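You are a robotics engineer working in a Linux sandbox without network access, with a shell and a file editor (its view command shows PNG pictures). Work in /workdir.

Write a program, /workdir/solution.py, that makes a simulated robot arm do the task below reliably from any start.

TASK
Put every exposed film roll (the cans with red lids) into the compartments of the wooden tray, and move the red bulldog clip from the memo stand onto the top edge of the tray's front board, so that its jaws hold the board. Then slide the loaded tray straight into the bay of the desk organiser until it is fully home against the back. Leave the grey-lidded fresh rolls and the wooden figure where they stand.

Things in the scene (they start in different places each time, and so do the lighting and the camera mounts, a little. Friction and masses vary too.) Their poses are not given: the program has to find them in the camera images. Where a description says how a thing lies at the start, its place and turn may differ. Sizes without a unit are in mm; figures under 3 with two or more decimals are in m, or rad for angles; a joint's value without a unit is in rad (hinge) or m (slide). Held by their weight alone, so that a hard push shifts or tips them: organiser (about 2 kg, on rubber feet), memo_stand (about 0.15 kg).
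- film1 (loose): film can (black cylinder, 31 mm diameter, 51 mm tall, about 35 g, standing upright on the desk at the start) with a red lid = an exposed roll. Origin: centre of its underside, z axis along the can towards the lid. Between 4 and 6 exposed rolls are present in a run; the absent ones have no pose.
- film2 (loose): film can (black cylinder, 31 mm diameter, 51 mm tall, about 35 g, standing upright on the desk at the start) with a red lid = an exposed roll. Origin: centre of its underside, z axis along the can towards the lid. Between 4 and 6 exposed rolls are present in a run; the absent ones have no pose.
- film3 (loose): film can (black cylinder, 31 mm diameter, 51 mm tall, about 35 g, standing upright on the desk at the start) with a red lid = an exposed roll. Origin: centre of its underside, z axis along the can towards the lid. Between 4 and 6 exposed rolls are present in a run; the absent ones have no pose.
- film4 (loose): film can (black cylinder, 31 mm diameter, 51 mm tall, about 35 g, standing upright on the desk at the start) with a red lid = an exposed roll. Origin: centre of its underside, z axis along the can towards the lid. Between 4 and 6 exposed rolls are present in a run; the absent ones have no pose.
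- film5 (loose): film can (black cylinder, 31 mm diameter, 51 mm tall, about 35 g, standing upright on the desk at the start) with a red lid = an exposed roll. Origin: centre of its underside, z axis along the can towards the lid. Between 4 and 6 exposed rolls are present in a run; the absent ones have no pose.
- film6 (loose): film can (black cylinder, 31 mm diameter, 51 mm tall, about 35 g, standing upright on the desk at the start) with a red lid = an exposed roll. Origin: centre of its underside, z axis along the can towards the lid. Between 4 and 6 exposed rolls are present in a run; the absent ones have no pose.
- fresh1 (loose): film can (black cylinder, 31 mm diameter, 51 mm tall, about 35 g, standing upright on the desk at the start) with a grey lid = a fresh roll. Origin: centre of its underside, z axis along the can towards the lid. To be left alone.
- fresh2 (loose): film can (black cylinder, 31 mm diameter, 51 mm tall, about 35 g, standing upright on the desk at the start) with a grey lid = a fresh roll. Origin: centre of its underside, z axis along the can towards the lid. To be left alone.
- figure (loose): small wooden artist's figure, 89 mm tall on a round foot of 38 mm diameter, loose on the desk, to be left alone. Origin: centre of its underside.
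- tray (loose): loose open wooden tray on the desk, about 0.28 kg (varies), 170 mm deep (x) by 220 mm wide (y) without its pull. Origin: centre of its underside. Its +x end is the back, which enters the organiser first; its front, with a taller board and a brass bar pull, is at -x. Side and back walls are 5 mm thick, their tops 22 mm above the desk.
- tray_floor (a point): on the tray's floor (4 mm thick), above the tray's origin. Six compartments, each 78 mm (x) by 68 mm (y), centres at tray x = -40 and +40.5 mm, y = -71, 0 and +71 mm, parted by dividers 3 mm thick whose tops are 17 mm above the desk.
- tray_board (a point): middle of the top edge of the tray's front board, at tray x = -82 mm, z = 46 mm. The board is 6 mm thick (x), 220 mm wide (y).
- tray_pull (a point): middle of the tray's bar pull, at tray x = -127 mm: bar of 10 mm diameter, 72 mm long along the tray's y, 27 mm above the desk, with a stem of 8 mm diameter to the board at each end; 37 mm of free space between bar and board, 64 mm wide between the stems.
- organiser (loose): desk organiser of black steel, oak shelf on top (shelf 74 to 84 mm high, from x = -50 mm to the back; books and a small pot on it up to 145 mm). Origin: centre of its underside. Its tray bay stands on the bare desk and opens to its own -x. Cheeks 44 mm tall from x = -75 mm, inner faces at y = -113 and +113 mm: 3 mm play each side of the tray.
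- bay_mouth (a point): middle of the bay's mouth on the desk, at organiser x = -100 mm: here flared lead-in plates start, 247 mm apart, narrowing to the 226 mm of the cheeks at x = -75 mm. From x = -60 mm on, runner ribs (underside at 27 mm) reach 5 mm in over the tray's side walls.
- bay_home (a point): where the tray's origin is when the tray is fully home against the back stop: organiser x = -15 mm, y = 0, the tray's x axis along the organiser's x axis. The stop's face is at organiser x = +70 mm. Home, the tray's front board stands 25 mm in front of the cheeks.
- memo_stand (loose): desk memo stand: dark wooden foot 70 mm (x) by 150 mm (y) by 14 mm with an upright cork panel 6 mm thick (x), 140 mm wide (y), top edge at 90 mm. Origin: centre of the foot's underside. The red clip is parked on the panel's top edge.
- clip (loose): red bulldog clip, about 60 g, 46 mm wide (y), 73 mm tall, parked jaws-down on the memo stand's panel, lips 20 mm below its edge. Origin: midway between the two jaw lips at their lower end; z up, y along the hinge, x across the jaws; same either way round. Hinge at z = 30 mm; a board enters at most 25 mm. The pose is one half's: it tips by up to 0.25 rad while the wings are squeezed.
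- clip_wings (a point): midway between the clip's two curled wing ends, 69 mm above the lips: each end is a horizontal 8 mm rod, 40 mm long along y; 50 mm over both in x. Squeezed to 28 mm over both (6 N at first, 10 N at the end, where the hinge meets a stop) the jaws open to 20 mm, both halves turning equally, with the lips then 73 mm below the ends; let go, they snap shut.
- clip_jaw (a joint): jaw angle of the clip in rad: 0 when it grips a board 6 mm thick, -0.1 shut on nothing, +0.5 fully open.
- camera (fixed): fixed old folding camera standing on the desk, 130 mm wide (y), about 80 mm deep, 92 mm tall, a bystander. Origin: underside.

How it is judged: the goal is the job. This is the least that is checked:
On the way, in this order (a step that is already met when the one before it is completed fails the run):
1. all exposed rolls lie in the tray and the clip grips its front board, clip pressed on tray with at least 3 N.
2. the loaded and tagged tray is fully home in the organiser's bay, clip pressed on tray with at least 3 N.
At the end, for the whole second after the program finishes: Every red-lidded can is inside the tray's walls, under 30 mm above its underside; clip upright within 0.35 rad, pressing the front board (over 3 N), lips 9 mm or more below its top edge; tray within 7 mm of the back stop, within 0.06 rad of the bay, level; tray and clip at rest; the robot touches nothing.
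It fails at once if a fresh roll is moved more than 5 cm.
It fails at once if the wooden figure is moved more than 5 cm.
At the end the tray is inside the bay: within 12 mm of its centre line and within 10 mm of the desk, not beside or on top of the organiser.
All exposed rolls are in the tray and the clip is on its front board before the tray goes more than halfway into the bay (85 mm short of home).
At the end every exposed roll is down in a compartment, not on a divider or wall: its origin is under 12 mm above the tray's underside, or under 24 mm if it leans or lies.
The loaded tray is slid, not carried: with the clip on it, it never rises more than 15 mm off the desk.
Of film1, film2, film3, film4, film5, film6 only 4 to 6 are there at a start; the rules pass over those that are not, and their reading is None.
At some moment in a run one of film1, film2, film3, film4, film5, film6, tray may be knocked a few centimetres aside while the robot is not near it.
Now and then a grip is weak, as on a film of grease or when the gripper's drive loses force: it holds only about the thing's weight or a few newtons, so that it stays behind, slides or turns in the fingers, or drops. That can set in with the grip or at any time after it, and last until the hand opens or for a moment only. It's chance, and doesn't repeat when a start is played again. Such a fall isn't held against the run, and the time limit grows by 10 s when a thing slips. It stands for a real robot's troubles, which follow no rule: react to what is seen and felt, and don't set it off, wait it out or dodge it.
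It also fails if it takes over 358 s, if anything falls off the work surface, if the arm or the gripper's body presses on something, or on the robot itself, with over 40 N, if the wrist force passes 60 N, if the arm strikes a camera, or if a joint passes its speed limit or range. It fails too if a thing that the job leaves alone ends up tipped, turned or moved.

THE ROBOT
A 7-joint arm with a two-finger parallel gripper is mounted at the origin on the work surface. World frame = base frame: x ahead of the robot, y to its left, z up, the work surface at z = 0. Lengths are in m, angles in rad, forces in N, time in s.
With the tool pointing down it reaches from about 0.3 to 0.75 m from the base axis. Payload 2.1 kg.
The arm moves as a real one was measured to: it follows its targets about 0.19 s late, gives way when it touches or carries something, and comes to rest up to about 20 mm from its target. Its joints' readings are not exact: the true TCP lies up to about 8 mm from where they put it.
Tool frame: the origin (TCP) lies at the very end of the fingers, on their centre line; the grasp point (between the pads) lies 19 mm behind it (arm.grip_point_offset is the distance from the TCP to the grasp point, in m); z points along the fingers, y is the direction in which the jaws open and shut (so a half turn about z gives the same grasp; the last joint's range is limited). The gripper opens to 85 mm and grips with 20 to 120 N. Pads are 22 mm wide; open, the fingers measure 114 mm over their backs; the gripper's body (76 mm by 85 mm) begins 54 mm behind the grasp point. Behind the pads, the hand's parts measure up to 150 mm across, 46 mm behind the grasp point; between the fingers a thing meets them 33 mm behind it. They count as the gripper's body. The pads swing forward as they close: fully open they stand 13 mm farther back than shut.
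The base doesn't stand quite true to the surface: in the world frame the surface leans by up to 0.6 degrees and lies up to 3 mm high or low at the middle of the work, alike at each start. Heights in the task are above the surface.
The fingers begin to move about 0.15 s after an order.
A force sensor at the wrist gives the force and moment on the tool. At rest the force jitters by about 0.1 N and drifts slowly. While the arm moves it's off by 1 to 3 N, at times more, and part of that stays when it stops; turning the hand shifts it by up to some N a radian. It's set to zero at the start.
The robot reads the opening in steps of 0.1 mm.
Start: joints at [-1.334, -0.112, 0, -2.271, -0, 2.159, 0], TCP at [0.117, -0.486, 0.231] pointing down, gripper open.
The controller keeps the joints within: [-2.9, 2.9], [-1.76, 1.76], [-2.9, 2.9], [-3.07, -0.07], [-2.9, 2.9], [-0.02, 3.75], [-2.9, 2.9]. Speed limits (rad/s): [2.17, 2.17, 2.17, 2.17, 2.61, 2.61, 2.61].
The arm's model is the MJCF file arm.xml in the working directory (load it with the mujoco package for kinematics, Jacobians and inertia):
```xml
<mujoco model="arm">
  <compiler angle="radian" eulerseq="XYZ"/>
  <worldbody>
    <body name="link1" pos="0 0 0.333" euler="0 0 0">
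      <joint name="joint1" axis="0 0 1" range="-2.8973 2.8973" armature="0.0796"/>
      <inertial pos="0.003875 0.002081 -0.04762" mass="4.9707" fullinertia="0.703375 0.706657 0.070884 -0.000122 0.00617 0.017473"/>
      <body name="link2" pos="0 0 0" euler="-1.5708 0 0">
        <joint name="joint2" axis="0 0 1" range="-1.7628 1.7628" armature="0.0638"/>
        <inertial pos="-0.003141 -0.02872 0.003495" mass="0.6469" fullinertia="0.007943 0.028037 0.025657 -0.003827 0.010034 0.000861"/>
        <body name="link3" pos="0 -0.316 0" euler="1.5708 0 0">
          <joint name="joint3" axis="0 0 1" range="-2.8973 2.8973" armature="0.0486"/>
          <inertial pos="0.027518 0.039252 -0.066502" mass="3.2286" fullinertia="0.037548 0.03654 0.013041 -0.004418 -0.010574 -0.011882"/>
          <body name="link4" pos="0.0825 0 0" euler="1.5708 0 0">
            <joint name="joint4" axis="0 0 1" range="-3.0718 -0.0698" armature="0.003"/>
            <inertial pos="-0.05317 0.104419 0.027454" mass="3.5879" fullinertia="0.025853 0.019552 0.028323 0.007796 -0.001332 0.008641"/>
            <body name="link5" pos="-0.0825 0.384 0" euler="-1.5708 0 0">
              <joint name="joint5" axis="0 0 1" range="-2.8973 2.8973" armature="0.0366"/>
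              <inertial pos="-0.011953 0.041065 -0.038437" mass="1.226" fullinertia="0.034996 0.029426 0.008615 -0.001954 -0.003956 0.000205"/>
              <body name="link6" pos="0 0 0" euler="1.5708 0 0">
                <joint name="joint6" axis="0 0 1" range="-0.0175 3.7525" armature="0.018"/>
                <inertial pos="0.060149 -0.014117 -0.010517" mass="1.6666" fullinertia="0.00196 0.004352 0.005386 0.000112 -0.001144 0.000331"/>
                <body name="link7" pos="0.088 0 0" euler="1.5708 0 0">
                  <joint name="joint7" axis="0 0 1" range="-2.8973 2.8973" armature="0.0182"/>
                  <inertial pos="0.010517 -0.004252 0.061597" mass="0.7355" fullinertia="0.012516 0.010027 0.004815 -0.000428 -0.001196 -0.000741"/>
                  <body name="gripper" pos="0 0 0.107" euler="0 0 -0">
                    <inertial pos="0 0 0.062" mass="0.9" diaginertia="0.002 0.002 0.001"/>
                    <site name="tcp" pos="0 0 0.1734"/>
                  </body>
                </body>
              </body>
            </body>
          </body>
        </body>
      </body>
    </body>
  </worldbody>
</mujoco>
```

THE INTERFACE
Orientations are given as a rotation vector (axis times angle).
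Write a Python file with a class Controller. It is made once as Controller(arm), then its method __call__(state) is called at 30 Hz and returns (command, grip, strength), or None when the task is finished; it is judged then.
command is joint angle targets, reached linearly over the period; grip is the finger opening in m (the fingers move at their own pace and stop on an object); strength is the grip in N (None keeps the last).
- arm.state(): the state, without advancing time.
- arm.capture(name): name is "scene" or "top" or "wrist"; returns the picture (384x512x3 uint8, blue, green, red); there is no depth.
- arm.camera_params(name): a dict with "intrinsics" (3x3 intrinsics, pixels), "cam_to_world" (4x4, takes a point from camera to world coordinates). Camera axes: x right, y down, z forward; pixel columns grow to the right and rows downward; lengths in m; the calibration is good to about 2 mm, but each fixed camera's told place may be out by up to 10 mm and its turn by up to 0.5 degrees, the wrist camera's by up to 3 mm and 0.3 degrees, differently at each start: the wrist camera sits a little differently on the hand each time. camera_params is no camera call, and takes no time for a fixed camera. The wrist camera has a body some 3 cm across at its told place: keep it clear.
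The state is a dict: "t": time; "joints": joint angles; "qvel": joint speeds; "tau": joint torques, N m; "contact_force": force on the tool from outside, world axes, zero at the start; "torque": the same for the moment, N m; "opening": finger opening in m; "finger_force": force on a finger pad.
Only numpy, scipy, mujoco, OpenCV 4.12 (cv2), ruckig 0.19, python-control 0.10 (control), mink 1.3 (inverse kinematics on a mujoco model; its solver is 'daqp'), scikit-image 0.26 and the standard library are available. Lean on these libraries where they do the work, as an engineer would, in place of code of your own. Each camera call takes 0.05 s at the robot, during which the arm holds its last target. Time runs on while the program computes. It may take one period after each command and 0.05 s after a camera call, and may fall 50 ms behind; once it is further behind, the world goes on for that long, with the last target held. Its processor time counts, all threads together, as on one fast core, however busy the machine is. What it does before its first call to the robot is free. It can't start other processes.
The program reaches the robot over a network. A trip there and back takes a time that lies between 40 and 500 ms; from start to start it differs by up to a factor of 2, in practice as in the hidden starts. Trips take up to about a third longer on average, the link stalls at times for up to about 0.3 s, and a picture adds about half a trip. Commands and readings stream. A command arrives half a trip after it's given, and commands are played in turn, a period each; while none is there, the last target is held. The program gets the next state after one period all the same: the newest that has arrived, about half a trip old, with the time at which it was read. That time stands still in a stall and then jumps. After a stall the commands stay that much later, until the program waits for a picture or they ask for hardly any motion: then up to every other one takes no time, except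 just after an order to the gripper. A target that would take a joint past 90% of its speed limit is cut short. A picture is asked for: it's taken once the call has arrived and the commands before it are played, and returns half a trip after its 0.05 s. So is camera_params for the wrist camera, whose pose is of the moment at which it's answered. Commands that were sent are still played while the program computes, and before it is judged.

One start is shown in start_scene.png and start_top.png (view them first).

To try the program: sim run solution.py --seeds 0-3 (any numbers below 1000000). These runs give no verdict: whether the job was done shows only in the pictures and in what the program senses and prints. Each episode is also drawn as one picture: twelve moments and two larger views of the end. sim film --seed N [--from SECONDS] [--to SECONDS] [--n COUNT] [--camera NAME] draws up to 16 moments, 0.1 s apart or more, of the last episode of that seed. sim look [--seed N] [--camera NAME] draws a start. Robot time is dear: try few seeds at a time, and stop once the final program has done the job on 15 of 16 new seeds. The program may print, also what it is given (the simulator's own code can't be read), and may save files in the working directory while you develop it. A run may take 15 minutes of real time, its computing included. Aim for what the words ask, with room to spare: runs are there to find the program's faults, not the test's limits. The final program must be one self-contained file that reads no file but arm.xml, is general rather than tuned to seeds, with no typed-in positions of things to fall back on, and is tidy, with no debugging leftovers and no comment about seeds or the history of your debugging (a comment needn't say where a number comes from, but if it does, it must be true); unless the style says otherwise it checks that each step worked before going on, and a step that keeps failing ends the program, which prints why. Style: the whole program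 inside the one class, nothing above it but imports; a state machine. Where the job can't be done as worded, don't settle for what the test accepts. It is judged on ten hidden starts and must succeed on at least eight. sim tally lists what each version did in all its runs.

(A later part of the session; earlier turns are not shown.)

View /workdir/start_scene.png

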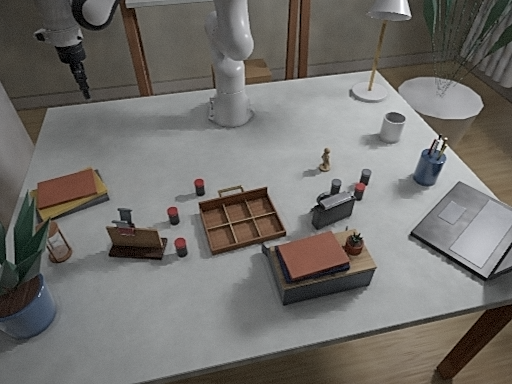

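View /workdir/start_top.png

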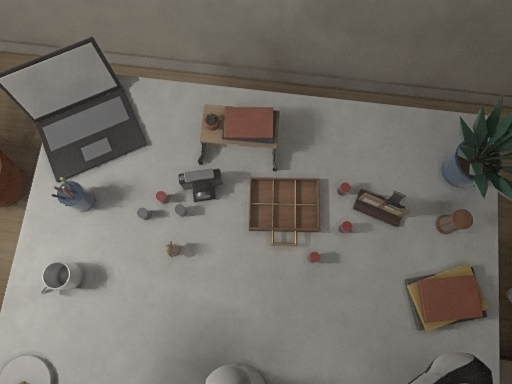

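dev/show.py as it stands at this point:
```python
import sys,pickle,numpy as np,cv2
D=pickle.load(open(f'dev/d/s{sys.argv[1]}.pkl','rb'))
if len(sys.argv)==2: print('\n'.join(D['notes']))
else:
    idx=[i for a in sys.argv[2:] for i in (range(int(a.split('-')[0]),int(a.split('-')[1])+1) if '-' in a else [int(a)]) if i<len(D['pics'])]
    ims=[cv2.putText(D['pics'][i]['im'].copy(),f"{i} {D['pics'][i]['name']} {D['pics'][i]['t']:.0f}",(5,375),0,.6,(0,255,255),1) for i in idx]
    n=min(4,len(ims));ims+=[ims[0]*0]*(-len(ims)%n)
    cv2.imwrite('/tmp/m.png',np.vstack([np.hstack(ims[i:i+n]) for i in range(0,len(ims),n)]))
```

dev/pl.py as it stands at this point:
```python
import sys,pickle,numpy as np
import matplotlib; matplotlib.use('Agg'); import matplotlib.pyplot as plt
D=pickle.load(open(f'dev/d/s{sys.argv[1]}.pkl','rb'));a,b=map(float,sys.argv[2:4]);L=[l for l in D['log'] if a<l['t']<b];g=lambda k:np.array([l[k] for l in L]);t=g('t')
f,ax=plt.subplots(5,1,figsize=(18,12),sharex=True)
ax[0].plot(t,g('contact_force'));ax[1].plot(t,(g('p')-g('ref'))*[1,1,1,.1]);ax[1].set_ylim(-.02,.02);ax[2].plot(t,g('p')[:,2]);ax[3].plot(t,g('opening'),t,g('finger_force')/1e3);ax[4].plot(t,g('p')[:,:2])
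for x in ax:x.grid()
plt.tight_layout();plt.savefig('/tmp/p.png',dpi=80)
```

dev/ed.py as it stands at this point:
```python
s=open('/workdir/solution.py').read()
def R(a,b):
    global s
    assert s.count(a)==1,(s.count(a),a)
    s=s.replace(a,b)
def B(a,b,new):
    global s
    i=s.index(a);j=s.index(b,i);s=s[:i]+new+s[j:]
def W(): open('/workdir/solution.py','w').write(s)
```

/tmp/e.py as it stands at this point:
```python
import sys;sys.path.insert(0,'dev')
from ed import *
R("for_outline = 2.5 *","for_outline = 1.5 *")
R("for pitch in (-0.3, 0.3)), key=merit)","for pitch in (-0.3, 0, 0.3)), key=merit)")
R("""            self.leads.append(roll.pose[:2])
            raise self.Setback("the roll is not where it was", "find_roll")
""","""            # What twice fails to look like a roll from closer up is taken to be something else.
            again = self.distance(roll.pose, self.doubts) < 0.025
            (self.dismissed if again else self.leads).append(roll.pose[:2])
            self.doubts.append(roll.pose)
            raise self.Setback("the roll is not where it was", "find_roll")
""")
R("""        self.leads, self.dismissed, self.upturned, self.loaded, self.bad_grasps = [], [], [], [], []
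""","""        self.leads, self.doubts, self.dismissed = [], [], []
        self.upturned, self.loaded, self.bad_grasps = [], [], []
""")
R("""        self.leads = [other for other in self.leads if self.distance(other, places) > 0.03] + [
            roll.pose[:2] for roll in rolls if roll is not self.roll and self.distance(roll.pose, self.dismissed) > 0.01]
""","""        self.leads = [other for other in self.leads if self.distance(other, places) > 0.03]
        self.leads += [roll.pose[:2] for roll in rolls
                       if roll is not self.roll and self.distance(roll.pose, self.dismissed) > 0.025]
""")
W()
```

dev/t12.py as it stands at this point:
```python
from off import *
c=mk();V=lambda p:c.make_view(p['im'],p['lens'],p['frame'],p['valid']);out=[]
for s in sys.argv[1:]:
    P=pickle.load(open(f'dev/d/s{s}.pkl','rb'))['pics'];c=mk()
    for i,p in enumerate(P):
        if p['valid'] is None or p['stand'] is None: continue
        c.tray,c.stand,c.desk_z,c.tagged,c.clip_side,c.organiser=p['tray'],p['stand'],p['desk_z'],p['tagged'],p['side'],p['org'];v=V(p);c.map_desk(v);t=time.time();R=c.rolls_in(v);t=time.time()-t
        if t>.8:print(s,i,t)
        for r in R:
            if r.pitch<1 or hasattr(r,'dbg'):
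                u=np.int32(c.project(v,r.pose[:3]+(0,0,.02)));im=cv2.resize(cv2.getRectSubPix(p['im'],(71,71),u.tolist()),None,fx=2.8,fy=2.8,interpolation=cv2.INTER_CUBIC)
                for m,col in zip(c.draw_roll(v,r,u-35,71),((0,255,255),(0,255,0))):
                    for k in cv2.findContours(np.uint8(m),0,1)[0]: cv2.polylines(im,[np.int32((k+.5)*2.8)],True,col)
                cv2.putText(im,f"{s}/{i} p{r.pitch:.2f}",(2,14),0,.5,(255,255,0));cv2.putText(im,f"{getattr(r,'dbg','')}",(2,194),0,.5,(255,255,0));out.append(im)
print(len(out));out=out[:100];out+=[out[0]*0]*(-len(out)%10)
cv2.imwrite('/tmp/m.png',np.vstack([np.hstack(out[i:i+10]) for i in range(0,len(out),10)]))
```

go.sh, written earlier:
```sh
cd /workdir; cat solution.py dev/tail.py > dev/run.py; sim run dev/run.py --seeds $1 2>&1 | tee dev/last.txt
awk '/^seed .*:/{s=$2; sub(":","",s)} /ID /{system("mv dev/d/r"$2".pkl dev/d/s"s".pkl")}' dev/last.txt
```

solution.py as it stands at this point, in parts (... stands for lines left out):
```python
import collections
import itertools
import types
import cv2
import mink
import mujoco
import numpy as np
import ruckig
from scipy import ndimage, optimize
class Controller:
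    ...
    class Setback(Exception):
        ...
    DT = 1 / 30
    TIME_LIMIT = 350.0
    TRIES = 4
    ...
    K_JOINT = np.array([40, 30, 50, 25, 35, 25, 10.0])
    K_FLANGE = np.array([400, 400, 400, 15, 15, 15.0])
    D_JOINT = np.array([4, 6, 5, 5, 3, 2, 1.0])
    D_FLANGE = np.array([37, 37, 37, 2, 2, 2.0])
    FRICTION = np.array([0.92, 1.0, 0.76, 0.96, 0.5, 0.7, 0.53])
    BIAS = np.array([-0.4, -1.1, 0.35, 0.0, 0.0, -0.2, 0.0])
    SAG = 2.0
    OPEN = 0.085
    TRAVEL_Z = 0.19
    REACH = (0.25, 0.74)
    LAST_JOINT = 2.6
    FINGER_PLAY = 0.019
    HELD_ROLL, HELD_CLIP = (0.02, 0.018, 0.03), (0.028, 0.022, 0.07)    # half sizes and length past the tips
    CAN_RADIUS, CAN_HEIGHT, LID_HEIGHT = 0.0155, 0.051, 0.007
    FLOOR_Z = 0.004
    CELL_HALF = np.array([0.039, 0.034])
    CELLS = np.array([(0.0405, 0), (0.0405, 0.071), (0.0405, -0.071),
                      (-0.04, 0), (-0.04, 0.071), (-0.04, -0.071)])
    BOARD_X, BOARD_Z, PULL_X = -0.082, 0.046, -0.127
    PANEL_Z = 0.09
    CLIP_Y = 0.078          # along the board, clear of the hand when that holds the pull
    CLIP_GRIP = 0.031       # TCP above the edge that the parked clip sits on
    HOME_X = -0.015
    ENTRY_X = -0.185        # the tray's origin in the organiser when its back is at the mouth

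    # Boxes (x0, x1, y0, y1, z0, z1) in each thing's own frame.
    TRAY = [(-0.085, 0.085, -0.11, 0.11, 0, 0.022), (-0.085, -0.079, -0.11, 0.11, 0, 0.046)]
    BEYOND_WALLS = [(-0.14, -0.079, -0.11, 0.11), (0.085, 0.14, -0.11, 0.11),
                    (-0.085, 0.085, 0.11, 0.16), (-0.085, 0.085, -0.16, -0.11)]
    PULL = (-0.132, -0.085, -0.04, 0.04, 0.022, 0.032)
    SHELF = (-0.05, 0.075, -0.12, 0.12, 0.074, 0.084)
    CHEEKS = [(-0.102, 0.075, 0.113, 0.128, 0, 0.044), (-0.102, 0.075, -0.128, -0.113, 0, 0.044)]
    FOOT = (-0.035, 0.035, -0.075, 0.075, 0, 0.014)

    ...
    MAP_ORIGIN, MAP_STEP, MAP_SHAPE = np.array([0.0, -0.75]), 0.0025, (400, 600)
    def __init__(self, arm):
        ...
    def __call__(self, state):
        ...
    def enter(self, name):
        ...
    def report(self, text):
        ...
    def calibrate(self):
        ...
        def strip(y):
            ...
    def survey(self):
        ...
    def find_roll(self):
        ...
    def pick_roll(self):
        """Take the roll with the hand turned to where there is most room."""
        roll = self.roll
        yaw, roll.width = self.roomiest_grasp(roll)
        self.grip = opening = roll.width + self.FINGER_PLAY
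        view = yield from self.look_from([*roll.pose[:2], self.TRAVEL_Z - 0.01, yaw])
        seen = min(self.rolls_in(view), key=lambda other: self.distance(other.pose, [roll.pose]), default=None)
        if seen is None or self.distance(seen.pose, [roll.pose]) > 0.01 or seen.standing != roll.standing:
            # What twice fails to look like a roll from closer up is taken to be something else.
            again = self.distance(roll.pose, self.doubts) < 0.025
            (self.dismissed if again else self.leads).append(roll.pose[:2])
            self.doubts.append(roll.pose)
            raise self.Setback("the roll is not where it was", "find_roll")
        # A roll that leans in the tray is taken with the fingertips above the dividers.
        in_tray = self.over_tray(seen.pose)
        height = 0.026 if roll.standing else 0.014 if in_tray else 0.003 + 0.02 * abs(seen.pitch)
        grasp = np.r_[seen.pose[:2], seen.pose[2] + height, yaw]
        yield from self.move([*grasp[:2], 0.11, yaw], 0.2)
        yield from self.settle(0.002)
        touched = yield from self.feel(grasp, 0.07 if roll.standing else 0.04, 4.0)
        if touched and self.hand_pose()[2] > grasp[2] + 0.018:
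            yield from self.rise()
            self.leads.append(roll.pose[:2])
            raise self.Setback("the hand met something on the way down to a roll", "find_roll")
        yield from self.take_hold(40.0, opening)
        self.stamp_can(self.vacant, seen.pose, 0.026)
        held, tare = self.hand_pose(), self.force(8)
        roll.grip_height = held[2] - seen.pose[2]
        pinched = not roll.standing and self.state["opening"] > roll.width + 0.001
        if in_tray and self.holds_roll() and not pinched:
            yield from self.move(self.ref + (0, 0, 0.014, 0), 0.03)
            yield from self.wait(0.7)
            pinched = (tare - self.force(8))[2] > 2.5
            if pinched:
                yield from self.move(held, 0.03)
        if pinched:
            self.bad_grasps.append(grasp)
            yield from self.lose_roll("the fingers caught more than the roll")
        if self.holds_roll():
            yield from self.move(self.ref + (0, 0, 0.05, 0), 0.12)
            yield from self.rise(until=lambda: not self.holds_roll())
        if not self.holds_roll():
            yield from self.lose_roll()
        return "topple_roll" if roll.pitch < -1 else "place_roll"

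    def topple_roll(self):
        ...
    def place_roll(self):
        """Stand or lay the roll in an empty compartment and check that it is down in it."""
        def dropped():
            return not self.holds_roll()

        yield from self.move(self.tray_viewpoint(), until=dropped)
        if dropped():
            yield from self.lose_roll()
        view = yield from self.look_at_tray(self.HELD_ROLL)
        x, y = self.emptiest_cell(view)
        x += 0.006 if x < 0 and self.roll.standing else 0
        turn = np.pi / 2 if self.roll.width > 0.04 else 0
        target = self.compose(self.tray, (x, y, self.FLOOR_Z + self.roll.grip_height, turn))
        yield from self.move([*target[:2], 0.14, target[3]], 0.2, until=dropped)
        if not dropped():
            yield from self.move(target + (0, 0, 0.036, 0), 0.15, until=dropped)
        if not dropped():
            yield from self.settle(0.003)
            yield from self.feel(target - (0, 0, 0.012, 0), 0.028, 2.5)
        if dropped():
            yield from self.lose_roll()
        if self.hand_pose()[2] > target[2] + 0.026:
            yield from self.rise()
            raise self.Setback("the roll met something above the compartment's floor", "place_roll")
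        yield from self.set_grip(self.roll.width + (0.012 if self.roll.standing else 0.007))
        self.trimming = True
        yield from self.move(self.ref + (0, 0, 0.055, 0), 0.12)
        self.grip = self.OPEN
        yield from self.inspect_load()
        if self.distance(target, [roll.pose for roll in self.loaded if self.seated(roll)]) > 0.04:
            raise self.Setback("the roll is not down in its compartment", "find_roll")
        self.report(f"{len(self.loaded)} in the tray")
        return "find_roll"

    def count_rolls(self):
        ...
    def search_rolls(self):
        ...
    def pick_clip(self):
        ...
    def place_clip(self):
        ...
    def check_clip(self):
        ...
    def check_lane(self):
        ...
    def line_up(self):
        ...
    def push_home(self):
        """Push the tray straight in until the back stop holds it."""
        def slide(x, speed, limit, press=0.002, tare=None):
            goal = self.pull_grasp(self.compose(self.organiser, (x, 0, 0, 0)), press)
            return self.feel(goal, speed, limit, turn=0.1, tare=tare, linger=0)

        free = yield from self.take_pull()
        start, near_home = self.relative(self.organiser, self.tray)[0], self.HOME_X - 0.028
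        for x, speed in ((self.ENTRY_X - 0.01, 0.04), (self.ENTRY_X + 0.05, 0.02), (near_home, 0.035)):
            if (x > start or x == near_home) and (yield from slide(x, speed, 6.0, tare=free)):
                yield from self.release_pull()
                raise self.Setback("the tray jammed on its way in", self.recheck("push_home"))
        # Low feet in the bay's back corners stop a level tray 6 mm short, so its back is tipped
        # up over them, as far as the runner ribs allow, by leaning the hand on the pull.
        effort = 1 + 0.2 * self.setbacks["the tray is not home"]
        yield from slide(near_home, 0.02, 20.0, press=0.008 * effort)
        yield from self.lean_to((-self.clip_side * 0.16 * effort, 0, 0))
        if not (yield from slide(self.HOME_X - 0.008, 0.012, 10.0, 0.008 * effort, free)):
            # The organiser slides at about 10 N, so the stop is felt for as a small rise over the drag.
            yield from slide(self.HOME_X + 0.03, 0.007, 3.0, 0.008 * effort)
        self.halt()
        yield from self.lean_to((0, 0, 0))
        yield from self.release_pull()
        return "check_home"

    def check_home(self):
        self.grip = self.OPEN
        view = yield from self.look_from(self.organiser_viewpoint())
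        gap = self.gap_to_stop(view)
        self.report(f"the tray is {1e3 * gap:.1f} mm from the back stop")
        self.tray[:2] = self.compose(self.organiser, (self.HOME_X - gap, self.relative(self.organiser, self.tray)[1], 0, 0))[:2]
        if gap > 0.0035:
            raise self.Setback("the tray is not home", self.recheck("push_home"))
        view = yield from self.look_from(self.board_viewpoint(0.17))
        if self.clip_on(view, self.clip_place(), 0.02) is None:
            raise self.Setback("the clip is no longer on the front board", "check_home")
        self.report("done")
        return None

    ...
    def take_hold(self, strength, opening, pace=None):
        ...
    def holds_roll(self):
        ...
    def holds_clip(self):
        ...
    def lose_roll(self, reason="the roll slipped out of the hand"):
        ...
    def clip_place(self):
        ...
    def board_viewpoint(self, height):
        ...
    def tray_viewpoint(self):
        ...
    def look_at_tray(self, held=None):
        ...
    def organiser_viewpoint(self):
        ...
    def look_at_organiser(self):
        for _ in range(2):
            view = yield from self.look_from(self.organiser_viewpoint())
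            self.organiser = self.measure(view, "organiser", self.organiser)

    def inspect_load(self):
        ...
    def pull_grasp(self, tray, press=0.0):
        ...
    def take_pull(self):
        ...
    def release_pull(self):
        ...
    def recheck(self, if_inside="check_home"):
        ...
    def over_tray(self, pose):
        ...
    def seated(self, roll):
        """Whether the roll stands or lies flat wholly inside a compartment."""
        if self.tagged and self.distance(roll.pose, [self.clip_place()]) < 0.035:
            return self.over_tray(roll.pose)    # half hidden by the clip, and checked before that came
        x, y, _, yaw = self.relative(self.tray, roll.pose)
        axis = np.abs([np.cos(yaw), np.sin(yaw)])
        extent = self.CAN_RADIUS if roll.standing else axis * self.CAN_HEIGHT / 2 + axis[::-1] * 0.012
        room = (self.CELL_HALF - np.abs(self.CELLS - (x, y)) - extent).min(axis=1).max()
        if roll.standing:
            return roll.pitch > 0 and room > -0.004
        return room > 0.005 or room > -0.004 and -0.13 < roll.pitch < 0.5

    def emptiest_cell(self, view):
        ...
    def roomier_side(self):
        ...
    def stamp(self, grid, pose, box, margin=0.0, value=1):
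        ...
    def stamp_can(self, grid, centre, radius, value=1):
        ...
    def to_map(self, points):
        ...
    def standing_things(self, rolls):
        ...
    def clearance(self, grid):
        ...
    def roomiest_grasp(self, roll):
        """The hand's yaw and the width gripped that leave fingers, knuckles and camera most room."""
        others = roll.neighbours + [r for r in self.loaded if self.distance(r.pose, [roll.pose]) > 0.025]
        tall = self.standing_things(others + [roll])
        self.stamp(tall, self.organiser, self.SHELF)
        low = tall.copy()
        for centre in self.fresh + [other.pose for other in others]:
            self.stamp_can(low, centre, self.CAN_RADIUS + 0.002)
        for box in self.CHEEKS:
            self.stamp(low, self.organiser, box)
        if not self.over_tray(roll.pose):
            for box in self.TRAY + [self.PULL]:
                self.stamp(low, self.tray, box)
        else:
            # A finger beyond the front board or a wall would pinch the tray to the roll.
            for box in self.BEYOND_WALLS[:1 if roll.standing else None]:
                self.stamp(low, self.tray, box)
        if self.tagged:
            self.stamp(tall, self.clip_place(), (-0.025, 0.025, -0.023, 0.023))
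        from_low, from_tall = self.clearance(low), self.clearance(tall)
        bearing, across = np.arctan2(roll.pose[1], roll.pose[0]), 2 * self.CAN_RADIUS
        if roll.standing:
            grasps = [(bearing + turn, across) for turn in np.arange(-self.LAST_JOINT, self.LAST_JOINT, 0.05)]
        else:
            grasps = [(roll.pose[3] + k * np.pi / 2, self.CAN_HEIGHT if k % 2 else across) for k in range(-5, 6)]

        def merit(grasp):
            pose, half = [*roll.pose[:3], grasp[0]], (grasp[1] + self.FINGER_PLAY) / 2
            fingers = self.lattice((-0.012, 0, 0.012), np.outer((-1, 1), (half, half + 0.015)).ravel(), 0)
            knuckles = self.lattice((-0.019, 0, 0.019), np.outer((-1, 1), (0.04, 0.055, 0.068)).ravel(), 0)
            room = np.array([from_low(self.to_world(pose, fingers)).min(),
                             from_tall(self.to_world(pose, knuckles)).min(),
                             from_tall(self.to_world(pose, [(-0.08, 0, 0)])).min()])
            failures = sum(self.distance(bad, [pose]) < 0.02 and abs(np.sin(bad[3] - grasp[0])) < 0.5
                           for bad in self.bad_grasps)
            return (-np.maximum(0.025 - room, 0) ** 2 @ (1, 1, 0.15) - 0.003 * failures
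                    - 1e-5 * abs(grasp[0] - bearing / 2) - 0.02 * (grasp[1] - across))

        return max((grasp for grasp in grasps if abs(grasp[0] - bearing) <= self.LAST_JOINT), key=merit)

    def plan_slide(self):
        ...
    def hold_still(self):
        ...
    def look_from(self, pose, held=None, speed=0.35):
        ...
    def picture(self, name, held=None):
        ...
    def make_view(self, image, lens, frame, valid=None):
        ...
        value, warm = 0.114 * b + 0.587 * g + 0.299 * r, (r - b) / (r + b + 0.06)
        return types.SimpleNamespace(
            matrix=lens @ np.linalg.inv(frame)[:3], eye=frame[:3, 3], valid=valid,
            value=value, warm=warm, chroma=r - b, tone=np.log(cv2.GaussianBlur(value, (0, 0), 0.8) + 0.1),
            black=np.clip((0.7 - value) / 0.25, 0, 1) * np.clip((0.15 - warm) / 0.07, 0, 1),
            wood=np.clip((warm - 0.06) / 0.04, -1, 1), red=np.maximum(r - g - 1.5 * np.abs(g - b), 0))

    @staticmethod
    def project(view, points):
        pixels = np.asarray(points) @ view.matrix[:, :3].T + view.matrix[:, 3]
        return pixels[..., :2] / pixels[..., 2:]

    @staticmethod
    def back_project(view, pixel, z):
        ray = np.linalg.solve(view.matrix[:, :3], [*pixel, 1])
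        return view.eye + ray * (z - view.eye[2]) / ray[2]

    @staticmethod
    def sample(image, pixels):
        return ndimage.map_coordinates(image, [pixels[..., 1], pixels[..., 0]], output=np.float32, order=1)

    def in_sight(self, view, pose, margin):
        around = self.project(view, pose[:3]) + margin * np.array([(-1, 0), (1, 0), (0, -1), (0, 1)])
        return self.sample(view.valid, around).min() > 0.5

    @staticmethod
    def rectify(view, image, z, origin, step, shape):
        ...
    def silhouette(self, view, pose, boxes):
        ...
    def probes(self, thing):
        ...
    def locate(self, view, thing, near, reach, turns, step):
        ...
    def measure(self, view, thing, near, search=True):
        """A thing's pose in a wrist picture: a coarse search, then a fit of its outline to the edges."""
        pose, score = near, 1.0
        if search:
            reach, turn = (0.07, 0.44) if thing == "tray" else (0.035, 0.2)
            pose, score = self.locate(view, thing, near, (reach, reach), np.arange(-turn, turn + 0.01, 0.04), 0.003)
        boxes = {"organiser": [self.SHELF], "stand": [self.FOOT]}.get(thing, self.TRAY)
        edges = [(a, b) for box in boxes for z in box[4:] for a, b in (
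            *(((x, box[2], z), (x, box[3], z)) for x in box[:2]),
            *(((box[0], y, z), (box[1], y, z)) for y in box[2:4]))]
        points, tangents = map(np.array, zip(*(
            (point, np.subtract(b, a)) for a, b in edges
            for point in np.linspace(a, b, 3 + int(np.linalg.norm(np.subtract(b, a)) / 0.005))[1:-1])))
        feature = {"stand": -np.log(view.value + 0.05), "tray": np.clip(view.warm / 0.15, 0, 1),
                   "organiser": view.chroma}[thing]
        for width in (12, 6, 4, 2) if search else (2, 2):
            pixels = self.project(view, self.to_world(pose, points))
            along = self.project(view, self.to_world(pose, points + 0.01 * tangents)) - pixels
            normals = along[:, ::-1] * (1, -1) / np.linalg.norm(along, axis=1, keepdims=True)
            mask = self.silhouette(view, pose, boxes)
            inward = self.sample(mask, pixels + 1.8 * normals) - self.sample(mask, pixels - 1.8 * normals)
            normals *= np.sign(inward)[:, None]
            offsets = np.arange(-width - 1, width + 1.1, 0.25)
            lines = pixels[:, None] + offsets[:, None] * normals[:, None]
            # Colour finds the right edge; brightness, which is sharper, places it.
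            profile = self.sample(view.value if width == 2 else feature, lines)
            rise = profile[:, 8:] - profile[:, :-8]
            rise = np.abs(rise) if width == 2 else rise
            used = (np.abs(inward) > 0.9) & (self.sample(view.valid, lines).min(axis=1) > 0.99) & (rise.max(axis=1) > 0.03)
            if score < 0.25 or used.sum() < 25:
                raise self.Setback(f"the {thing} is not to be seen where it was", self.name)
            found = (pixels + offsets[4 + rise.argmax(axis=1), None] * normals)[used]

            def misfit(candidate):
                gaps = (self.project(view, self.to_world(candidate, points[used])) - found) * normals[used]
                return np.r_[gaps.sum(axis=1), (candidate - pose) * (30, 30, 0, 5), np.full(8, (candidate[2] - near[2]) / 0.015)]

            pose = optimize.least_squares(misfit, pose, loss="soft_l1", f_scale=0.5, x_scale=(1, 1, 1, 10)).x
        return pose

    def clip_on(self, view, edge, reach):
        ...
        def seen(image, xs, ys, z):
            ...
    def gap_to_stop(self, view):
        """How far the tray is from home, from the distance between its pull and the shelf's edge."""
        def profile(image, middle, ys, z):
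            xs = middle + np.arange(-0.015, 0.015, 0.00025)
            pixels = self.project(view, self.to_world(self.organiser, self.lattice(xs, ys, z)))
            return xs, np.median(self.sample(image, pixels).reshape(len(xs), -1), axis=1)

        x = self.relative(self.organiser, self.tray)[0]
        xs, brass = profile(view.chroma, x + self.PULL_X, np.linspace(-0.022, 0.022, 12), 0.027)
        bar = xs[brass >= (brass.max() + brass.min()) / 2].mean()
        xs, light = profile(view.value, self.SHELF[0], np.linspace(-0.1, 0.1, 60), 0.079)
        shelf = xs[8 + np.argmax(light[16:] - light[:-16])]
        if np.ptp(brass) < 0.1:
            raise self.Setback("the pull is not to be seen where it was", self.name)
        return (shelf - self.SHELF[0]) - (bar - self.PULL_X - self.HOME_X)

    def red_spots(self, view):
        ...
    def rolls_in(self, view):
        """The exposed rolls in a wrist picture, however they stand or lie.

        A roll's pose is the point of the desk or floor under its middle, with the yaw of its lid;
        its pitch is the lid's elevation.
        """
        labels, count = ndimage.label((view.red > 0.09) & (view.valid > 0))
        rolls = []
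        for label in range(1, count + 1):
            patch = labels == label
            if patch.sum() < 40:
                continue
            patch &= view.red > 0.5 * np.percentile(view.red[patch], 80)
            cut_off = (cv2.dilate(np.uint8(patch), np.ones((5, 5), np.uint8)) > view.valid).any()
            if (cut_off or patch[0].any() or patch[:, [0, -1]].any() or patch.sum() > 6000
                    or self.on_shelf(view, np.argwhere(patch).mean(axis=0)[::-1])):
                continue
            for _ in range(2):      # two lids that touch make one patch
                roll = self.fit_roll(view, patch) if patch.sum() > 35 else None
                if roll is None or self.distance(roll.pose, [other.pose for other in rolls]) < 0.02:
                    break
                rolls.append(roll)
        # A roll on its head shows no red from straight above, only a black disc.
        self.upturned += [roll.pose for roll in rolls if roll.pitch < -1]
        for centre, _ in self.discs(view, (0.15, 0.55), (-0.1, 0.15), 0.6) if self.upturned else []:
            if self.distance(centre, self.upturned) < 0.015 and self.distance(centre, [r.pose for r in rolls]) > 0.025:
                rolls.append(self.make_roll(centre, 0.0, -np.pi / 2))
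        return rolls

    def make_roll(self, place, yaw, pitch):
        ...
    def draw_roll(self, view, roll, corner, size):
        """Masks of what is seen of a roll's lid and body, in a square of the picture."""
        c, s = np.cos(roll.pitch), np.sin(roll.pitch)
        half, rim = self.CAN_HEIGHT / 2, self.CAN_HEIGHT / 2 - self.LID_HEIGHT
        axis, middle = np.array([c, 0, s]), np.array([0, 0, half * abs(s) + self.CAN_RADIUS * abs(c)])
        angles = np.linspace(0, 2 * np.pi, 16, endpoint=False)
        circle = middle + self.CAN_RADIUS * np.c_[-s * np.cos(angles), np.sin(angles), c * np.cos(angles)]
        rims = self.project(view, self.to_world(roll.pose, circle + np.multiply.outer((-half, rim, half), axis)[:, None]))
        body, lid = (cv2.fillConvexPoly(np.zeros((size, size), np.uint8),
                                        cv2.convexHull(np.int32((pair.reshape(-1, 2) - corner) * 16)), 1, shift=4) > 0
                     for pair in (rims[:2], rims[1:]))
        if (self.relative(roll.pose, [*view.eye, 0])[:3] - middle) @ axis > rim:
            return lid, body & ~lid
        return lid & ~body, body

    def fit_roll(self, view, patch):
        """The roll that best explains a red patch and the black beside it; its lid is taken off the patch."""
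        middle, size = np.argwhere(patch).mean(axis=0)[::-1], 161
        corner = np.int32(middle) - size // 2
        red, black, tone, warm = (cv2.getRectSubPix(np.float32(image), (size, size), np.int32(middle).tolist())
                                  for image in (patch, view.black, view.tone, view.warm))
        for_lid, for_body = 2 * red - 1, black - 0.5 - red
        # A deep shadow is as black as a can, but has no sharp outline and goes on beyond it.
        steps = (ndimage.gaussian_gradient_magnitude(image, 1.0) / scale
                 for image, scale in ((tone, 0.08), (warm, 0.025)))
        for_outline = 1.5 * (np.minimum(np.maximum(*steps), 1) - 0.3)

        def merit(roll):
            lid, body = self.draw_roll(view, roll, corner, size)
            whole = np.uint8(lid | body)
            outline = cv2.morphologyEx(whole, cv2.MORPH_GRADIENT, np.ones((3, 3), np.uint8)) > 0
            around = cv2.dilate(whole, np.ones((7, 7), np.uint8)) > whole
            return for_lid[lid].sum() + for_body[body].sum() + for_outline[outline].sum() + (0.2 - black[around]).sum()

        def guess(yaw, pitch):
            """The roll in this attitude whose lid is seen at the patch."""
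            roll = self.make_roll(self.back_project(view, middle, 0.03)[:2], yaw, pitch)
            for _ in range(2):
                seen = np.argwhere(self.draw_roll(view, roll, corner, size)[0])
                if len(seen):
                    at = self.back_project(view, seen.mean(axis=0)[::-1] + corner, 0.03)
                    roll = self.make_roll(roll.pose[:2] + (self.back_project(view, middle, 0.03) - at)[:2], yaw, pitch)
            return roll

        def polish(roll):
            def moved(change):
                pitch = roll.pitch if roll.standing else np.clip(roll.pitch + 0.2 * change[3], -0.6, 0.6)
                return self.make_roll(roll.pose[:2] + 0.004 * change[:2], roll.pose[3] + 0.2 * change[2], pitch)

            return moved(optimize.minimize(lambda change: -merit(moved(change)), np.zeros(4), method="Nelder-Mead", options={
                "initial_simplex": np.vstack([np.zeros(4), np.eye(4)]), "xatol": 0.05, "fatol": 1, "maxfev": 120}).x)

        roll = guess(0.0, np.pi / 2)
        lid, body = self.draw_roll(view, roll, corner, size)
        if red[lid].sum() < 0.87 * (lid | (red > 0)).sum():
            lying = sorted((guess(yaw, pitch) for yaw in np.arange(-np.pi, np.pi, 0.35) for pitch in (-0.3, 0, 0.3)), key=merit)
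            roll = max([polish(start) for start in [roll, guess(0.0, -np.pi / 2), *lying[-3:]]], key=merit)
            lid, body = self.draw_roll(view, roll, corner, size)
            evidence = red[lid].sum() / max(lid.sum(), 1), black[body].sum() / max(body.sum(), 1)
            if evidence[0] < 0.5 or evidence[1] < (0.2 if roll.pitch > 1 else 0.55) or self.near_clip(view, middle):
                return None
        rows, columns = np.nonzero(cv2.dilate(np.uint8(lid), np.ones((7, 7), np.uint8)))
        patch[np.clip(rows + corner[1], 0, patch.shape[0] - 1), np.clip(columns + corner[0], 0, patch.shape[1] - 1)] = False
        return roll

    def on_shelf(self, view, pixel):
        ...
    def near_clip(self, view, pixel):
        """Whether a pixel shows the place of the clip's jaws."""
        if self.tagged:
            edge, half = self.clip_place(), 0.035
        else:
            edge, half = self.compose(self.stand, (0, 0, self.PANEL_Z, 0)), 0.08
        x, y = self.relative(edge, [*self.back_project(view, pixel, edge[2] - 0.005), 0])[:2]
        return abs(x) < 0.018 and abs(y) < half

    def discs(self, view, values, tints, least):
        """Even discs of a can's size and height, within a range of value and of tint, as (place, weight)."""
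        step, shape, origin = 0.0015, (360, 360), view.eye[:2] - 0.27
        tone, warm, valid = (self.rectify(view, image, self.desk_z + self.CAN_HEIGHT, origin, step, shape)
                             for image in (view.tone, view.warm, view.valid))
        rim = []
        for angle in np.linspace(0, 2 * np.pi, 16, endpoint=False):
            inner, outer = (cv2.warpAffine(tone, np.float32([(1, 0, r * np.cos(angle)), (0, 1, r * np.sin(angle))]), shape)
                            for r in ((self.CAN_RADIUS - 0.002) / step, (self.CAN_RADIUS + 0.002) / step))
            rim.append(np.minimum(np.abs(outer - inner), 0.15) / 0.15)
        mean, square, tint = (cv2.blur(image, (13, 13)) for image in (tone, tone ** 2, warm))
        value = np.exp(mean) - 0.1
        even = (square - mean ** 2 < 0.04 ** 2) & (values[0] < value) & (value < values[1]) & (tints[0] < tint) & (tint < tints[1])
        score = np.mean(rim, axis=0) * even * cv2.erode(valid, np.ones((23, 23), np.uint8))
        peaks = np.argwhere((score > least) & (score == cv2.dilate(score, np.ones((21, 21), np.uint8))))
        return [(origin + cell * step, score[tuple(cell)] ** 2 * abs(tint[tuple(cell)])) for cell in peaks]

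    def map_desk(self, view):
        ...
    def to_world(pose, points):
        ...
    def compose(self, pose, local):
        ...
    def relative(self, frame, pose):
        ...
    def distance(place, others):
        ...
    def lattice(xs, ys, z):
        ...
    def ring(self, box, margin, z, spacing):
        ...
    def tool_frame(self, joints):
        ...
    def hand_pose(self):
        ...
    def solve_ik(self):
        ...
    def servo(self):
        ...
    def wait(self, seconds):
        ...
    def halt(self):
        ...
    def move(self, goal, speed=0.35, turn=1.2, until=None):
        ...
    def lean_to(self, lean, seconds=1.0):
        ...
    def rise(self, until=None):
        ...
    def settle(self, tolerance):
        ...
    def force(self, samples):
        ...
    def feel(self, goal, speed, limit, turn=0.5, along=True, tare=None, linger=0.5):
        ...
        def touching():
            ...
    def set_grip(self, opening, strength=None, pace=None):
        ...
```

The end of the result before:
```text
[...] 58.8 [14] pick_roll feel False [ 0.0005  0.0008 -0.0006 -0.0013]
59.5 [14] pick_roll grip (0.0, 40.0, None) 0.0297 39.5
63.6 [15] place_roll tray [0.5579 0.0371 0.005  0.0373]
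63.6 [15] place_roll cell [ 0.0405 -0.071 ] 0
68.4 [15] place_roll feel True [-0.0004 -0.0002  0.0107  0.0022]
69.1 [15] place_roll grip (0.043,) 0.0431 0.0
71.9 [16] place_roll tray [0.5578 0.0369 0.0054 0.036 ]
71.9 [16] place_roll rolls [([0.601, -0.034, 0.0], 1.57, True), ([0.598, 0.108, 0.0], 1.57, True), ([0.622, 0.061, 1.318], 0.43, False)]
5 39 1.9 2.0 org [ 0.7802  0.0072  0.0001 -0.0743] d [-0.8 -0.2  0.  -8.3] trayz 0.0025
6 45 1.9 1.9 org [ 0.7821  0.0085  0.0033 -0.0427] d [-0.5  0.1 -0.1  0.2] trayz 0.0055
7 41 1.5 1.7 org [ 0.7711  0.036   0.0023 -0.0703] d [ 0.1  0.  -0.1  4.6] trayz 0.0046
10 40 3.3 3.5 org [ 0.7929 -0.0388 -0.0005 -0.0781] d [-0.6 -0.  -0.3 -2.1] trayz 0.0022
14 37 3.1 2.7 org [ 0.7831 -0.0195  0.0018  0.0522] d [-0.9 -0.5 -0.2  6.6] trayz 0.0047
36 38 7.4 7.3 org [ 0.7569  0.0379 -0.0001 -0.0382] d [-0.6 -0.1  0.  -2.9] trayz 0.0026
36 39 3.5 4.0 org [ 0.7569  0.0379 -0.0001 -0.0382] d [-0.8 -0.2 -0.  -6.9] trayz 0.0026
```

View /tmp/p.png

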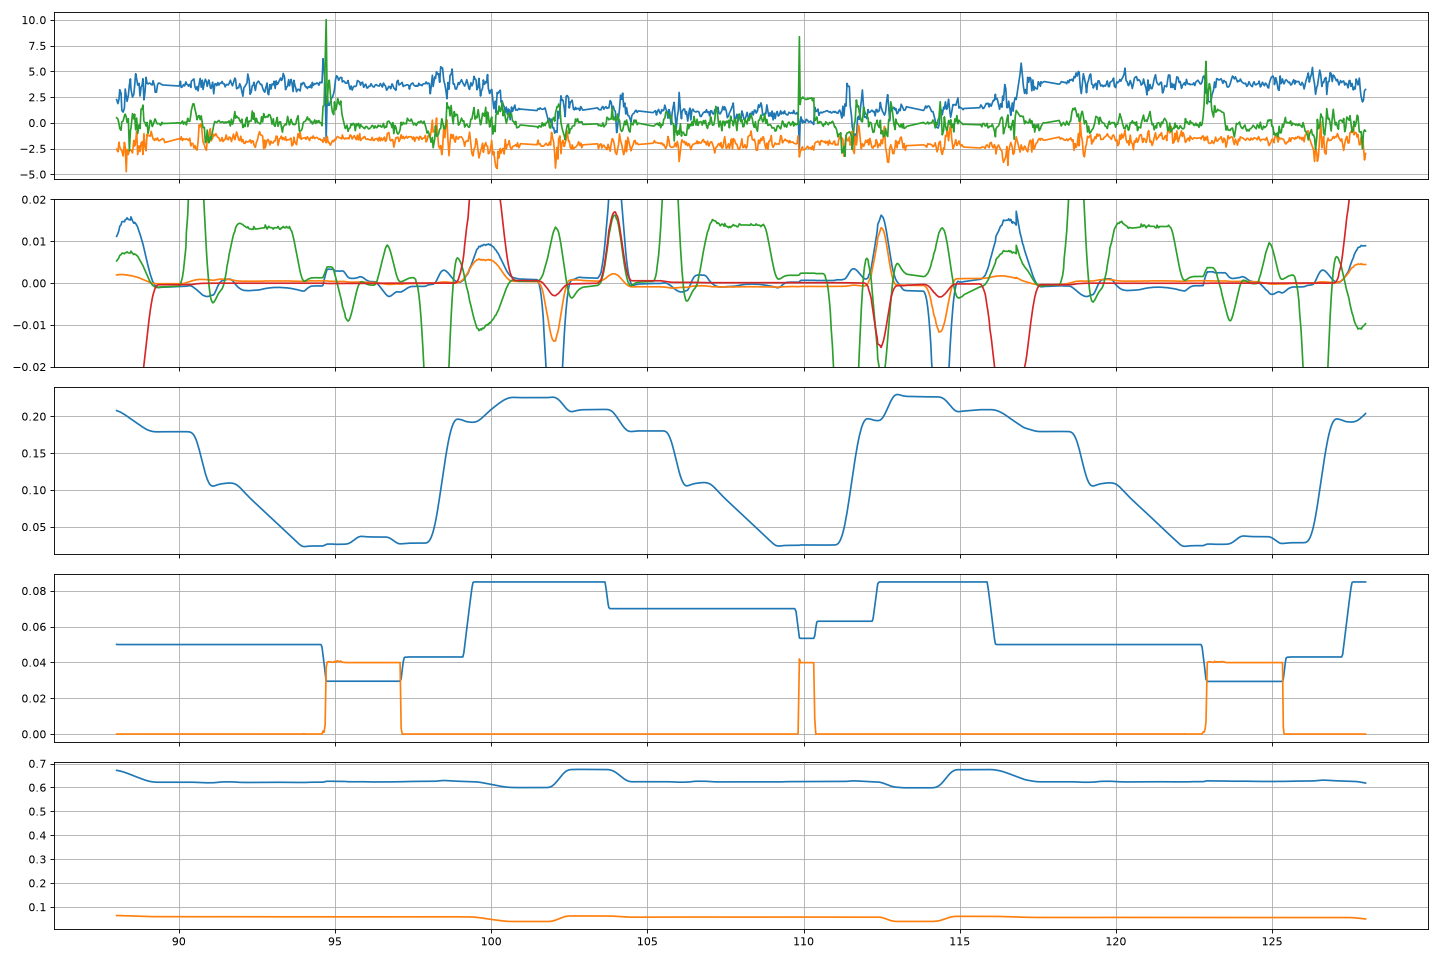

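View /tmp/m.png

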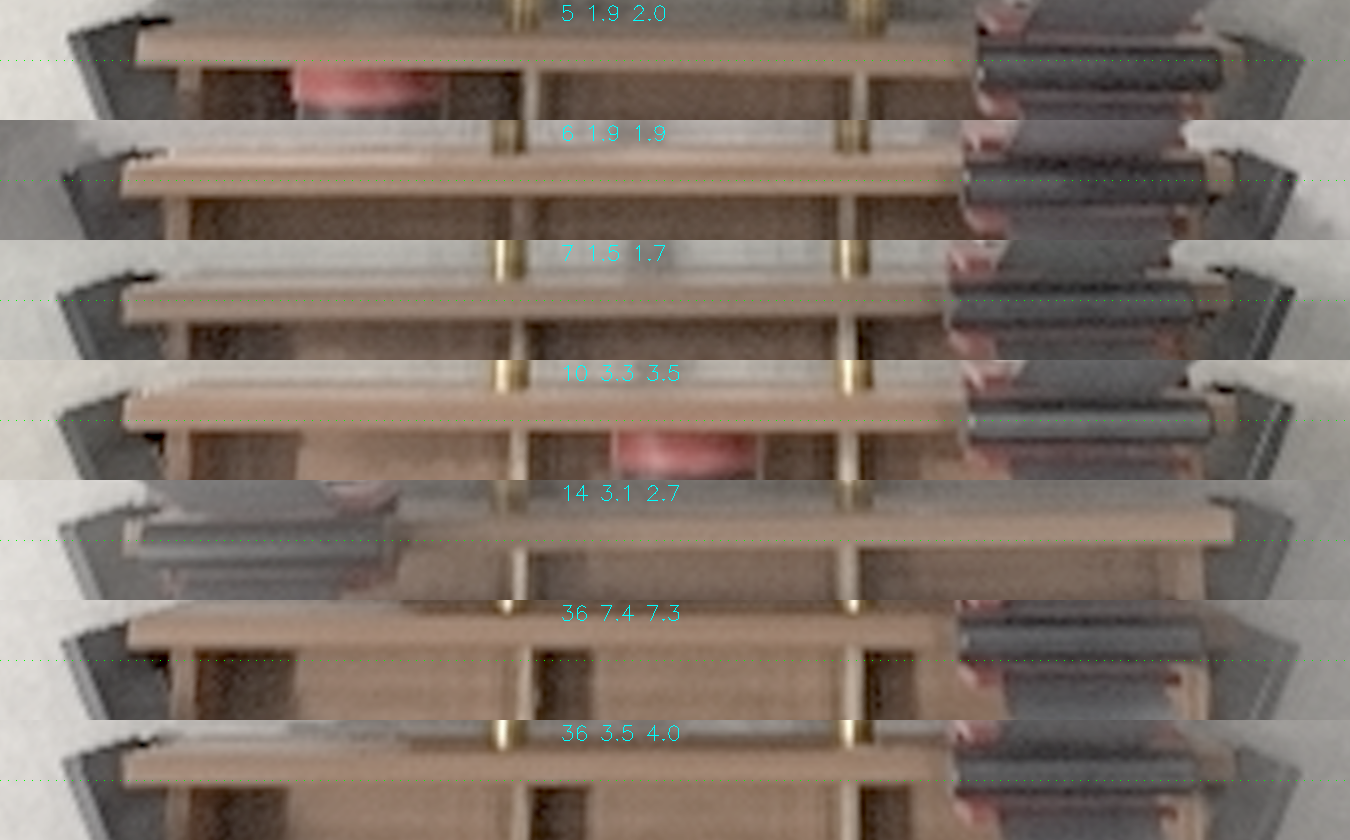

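```bash
cd /workdir && python dev/show.py 13 12 15 16; python dev/pl.py 13 62 73
```

View /tmp/m.png

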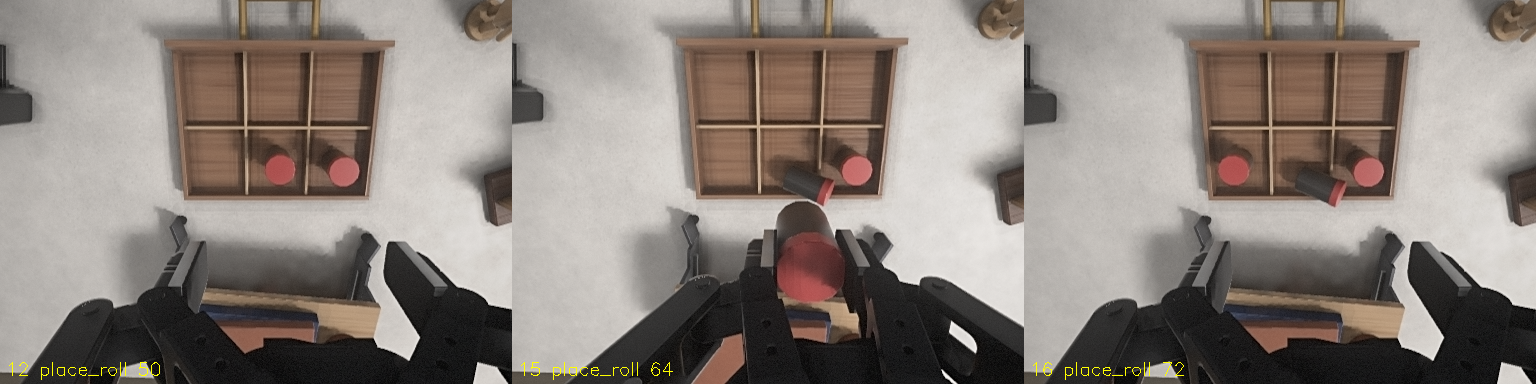

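```bash
cd /workdir && cat > /tmp/e.py <<'EOF'
import sys;sys.path.insert(0,'dev')
from ed import *
R("""        touched = yield from self.feel(grasp, 0.07 if roll.standing else 0.04, 4.0)
""","""        free = self.force(8)
        touched = yield from self.feel(grasp, 0.07 if roll.standing else 0.04, 4.0)
""")
B("        held, tare = self.hand_pose()","        if pinched:\n            self.bad","""        held = self.hand_pose()
        roll.grip_height = held[2] - seen.pose[2]
        pinched = in_tray and roll.width < 0.04 and self.state["opening"] > roll.width + 0.0015
        if in_tray and self.holds_roll() and not pinched:
            yield from self.move(self.ref + (0, 0, 0.02, 0), 0.04)
            yield from self.wait(1.0)
            pinched = (free - self.force(8))[2] > 2.0    # the tray's weight
            if pinched:
                yield from self.move(held, 0.04)
""")
B("        if not self.over_tray(roll.pose):\n            for box in self.TRAY","        if self.tagged:\n            self.stamp(tall","""        for box in [self.BEYOND_BOARD] if self.over_tray(roll.pose) else self.TRAY + [self.PULL]:
            self.stamp(low, self.tray, box)
""")
B("    BEYOND_WALLS = ","    PULL = (","    BEYOND_BOARD = (-0.14, -0.079, -0.11, 0.11, 0, 0.046)    # a finger here would pinch the board to a roll\n")
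R("""        turn = np.pi / 2 if self.roll.width > 0.04 else 0
        target = self.compose(self.tray, (x, y, self.FLOOR_Z + self.roll.grip_height, turn))""",
"""        target = self.compose(self.tray, (x, y, self.FLOOR_Z + self.roll.grip_height, 0))""")
R("effort = 1 + 0.2 *","effort = 1 + 0.15 *")
R("stop a level tray 6 mm short","stop a level tray about 5 mm short")
B("        view = yield from self.look_from(self.organiser_viewpoint())\n        gap","        if gap > ","""        side = self.clip_side
        over_edge = (self.SHELF[0] + 0.004 - side * self.mount[1, 3], side * 0.05, 0.2, side * np.pi / 2)
        gap = self.gap_to_stop((yield from self.look_from(self.compose(self.organiser, over_edge))))
        self.report(f"the tray is {1e3 * gap:.1f} mm from the back stop")
        across = self.relative(self.organiser, self.tray)[1]
        self.tray[:2] = self.compose(self.organiser, (self.HOME_X - gap, across, 0, 0))[:2]
""")
R("np.linspace(-0.022, 0.022, 12), 0.027)","np.linspace(-0.022, 0.022, 12), self.tray[2] - self.organiser[2] + 0.027)")
R("""        xs, brass = profile(view.chroma, x + self.PULL_X, np.linspace(-0.022, 0.022, 12), self.tray[2] - self.organiser[2] + 0.027)""",
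"""        xs, brass = profile(view.chroma, x + self.PULL_X, np.linspace(-0.022, 0.022, 12), 0.027)""")
R("np.linspace(-0.1, 0.1, 60), 0.079)","np.linspace(-0.05, 0.05, 40), self.SHELF[5])")
B("    def in_sight(","    @staticmethod\n    def rectify","")
R("""            used = (np.abs(inward) > 0.9) & (self.sample(view.valid, lines).min(axis=1) > 0.99) & (rise.max(axis=1) > 0.03)
""","""            visible = self.sample(view.valid, lines).min(axis=1) > 0.99
            used = (np.abs(inward) > 0.9) & visible & (rise.max(axis=1) > 0.03)
""")
R("""                return np.r_[gaps.sum(axis=1), (candidate - pose) * (30, 30, 0, 5), np.full(8, (candidate[2] - near[2]) / 0.015)]
""","""                off_desk = np.full(8, (candidate[2] - near[2]) / 0.015)
                return np.r_[gaps.sum(axis=1), (candidate - pose) * (30, 30, 0, 5), off_desk]
""")
R("""        rims = self.project(view, self.to_world(roll.pose, circle + np.multiply.outer((-half, rim, half), axis)[:, None]))
""","""        circles = circle + np.multiply.outer((-half, rim, half), axis)[:, None]
        rims = self.project(view, self.to_world(roll.pose, circles))
""")
B("            return moved(optimize.minimize(","        roll = guess(0.0, np.pi / 2)","""            options = {"initial_simplex": np.vstack([np.zeros(4), np.eye(4)]), "xatol": 0.05, "fatol": 1, "maxfev": 120}
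            fit = optimize.minimize(lambda x: -merit(moved(x)), np.zeros(4), method="Nelder-Mead", options=options)
            return moved(fit.x)

""")
R("""            lying = sorted((guess(yaw, pitch) for yaw in np.arange(-np.pi, np.pi, 0.35) for pitch in (-0.3, 0, 0.3)), key=merit)
""","""            attitudes = itertools.product(np.arange(-np.pi, np.pi, 0.35), (-0.3, 0, 0.3))
            lying = sorted(itertools.starmap(guess, attitudes), key=merit)
""")
B("        rows, columns = np.nonzero(cv2.dilate(np.uint8(lid)","        return roll\n\n    def on_shelf","""        taken = np.argwhere(cv2.dilate(np.uint8(lid), np.ones((7, 7), np.uint8))) + corner[::-1]
        patch[tuple(np.clip(taken, 0, np.subtract(patch.shape, 1)).T)] = False
""")
B("            inner, outer = (cv2.warpAffine","            rim.append","""            inner, outer = (cv2.warpAffine(tone, np.c_[np.eye(2), (r * np.cos(angle), r * np.sin(angle))], shape)
                            for r in ((self.CAN_RADIUS - 0.002) / step, (self.CAN_RADIUS + 0.002) / step))
""")
R("""        even = (square - mean ** 2 < 0.04 ** 2) & (values[0] < value) & (value < values[1]) & (tints[0] < tint) & (tint < tints[1])
""","""        in_range = (values[0] < value) & (value < values[1]) & (tints[0] < tint) & (tint < tints[1])
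        even = in_range & (square - mean ** 2 < 0.04 ** 2)
""")
W()
EOF
python /tmp/e.py; awk 'length>120{print FNR": "$0}' solution.py; python dev/t12.py 13 | tail -1; sed -i 's/^        return .topple_roll. if s.m==1 else r/        return r/' dev/mis.py; sh dev/go.sh 13,51 ; sh dev/go.sh 9 dev/mis.py
```

```text
13
seed 13: ran (261.28 s, 4.79 s of it while the program computed)
  peaks (forces smoothed over 0.04 s; joint_speed as a share of its limit): {'wrist_N': 15.05, 'joint_speed': 0.55}
  printed:
    ID 8eb67f5c
       8.2 s  survey: 4 exposed rolls to load
      29.5 s  place_roll: 1 in the tray
      50.5 s  place_roll: 2 in the tray
      74.0 s  place_roll: 2 in the tray
      96.0 s  place_roll: 3 in the tray
     117.9 s  place_roll: 4 in the tray
     149.9 s  check_clip: the clip is on the front board
     152.5 s  check_lane: the tray is -8.6 mm and 0.031 rad off the bay's line
     176.1 s  check_lane: the tray is -1.8 mm and -0.009 rad off the bay's line
     202.8 s  check_home: the tray is 4.1 mm from the back stop
     202.8 s  check_home: the tray is not home
     221.4 s  check_home: the tray is 5.7 mm from the back stop
     221.4 s  check_home: the tray is not home
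     240.1 s  check_home: the tray is 6.3 mm from the back stop
     240.1 s  check_home: the tray is not home
     259.4 s  check_home: the tray is 5.4 mm from the back stop
     259.4 s  check_home: giving up: the tray is not home
seed 51: ran (214.49 s, 2.79 s of it while the program computed)
  peaks (forces smoothed over 0.04 s; joint_speed as a share of its limit): {'wrist_N': 9.35, 'joint_speed': 0.59}
  printed:
    ID db2e74f4
       8.8 s  survey: 5 exposed rolls to load
      28.5 s  place_roll: 1 in the tray
      50.6 s  place_roll: 2 in the tray
      72.2 s  place_roll: 3 in the tray
      98.0 s  place_roll: 4 in the tray
     120.4 s  place_roll: 5 in the tray
     155.4 s  check_clip: the clip is on the front board
     158.3 s  check_lane: the tray is 57.0 mm and 0.445 rad off the bay's line
     184.3 s  check_lane: the tray is -0.7 mm and -0.003 rad off the bay's line
     211.2 s  check_home: the tray is 0.5 mm from the back stop
     212.6 s  check_home: done
seed 13 drawn, picture: /workdir/pics/film_29_13.png
seed 51 drawn, picture: /workdir/pics/film_29_51.png
2 run
seed 9: ran (186.55 s, 4.01 s of it while the program computed)
  peaks (forces smoothed over 0.04 s; joint_speed as a share of its limit): {'wrist_N': 10.67, 'joint_speed': 0.62}
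  printed:
    ID 9a913f07
       8.6 s  survey: 4 exposed rolls to load
      29.2 s  place_roll: 1 in the tray
    MISPLACE
      51.7 s  place_roll: 2 in the tray
      74.0 s  place_roll: 3 in the tray
    MISPLACE
      95.0 s  place_roll: the roll is not down in its compartment
     127.6 s  check_clip: the clip is on the front board
     130.3 s  check_lane: the tray is 104.0 mm and -0.093 rad off the bay's line
     156.3 s  check_lane: the tray is 1.4 mm and 0.005 rad off the bay's line
     183.0 s  check_home: the tray is 2.7 mm from the back stop
     184.7 s  check_home: done
seed 9 drawn, picture: /workdir/pics/film_30_9.png
1 run
```

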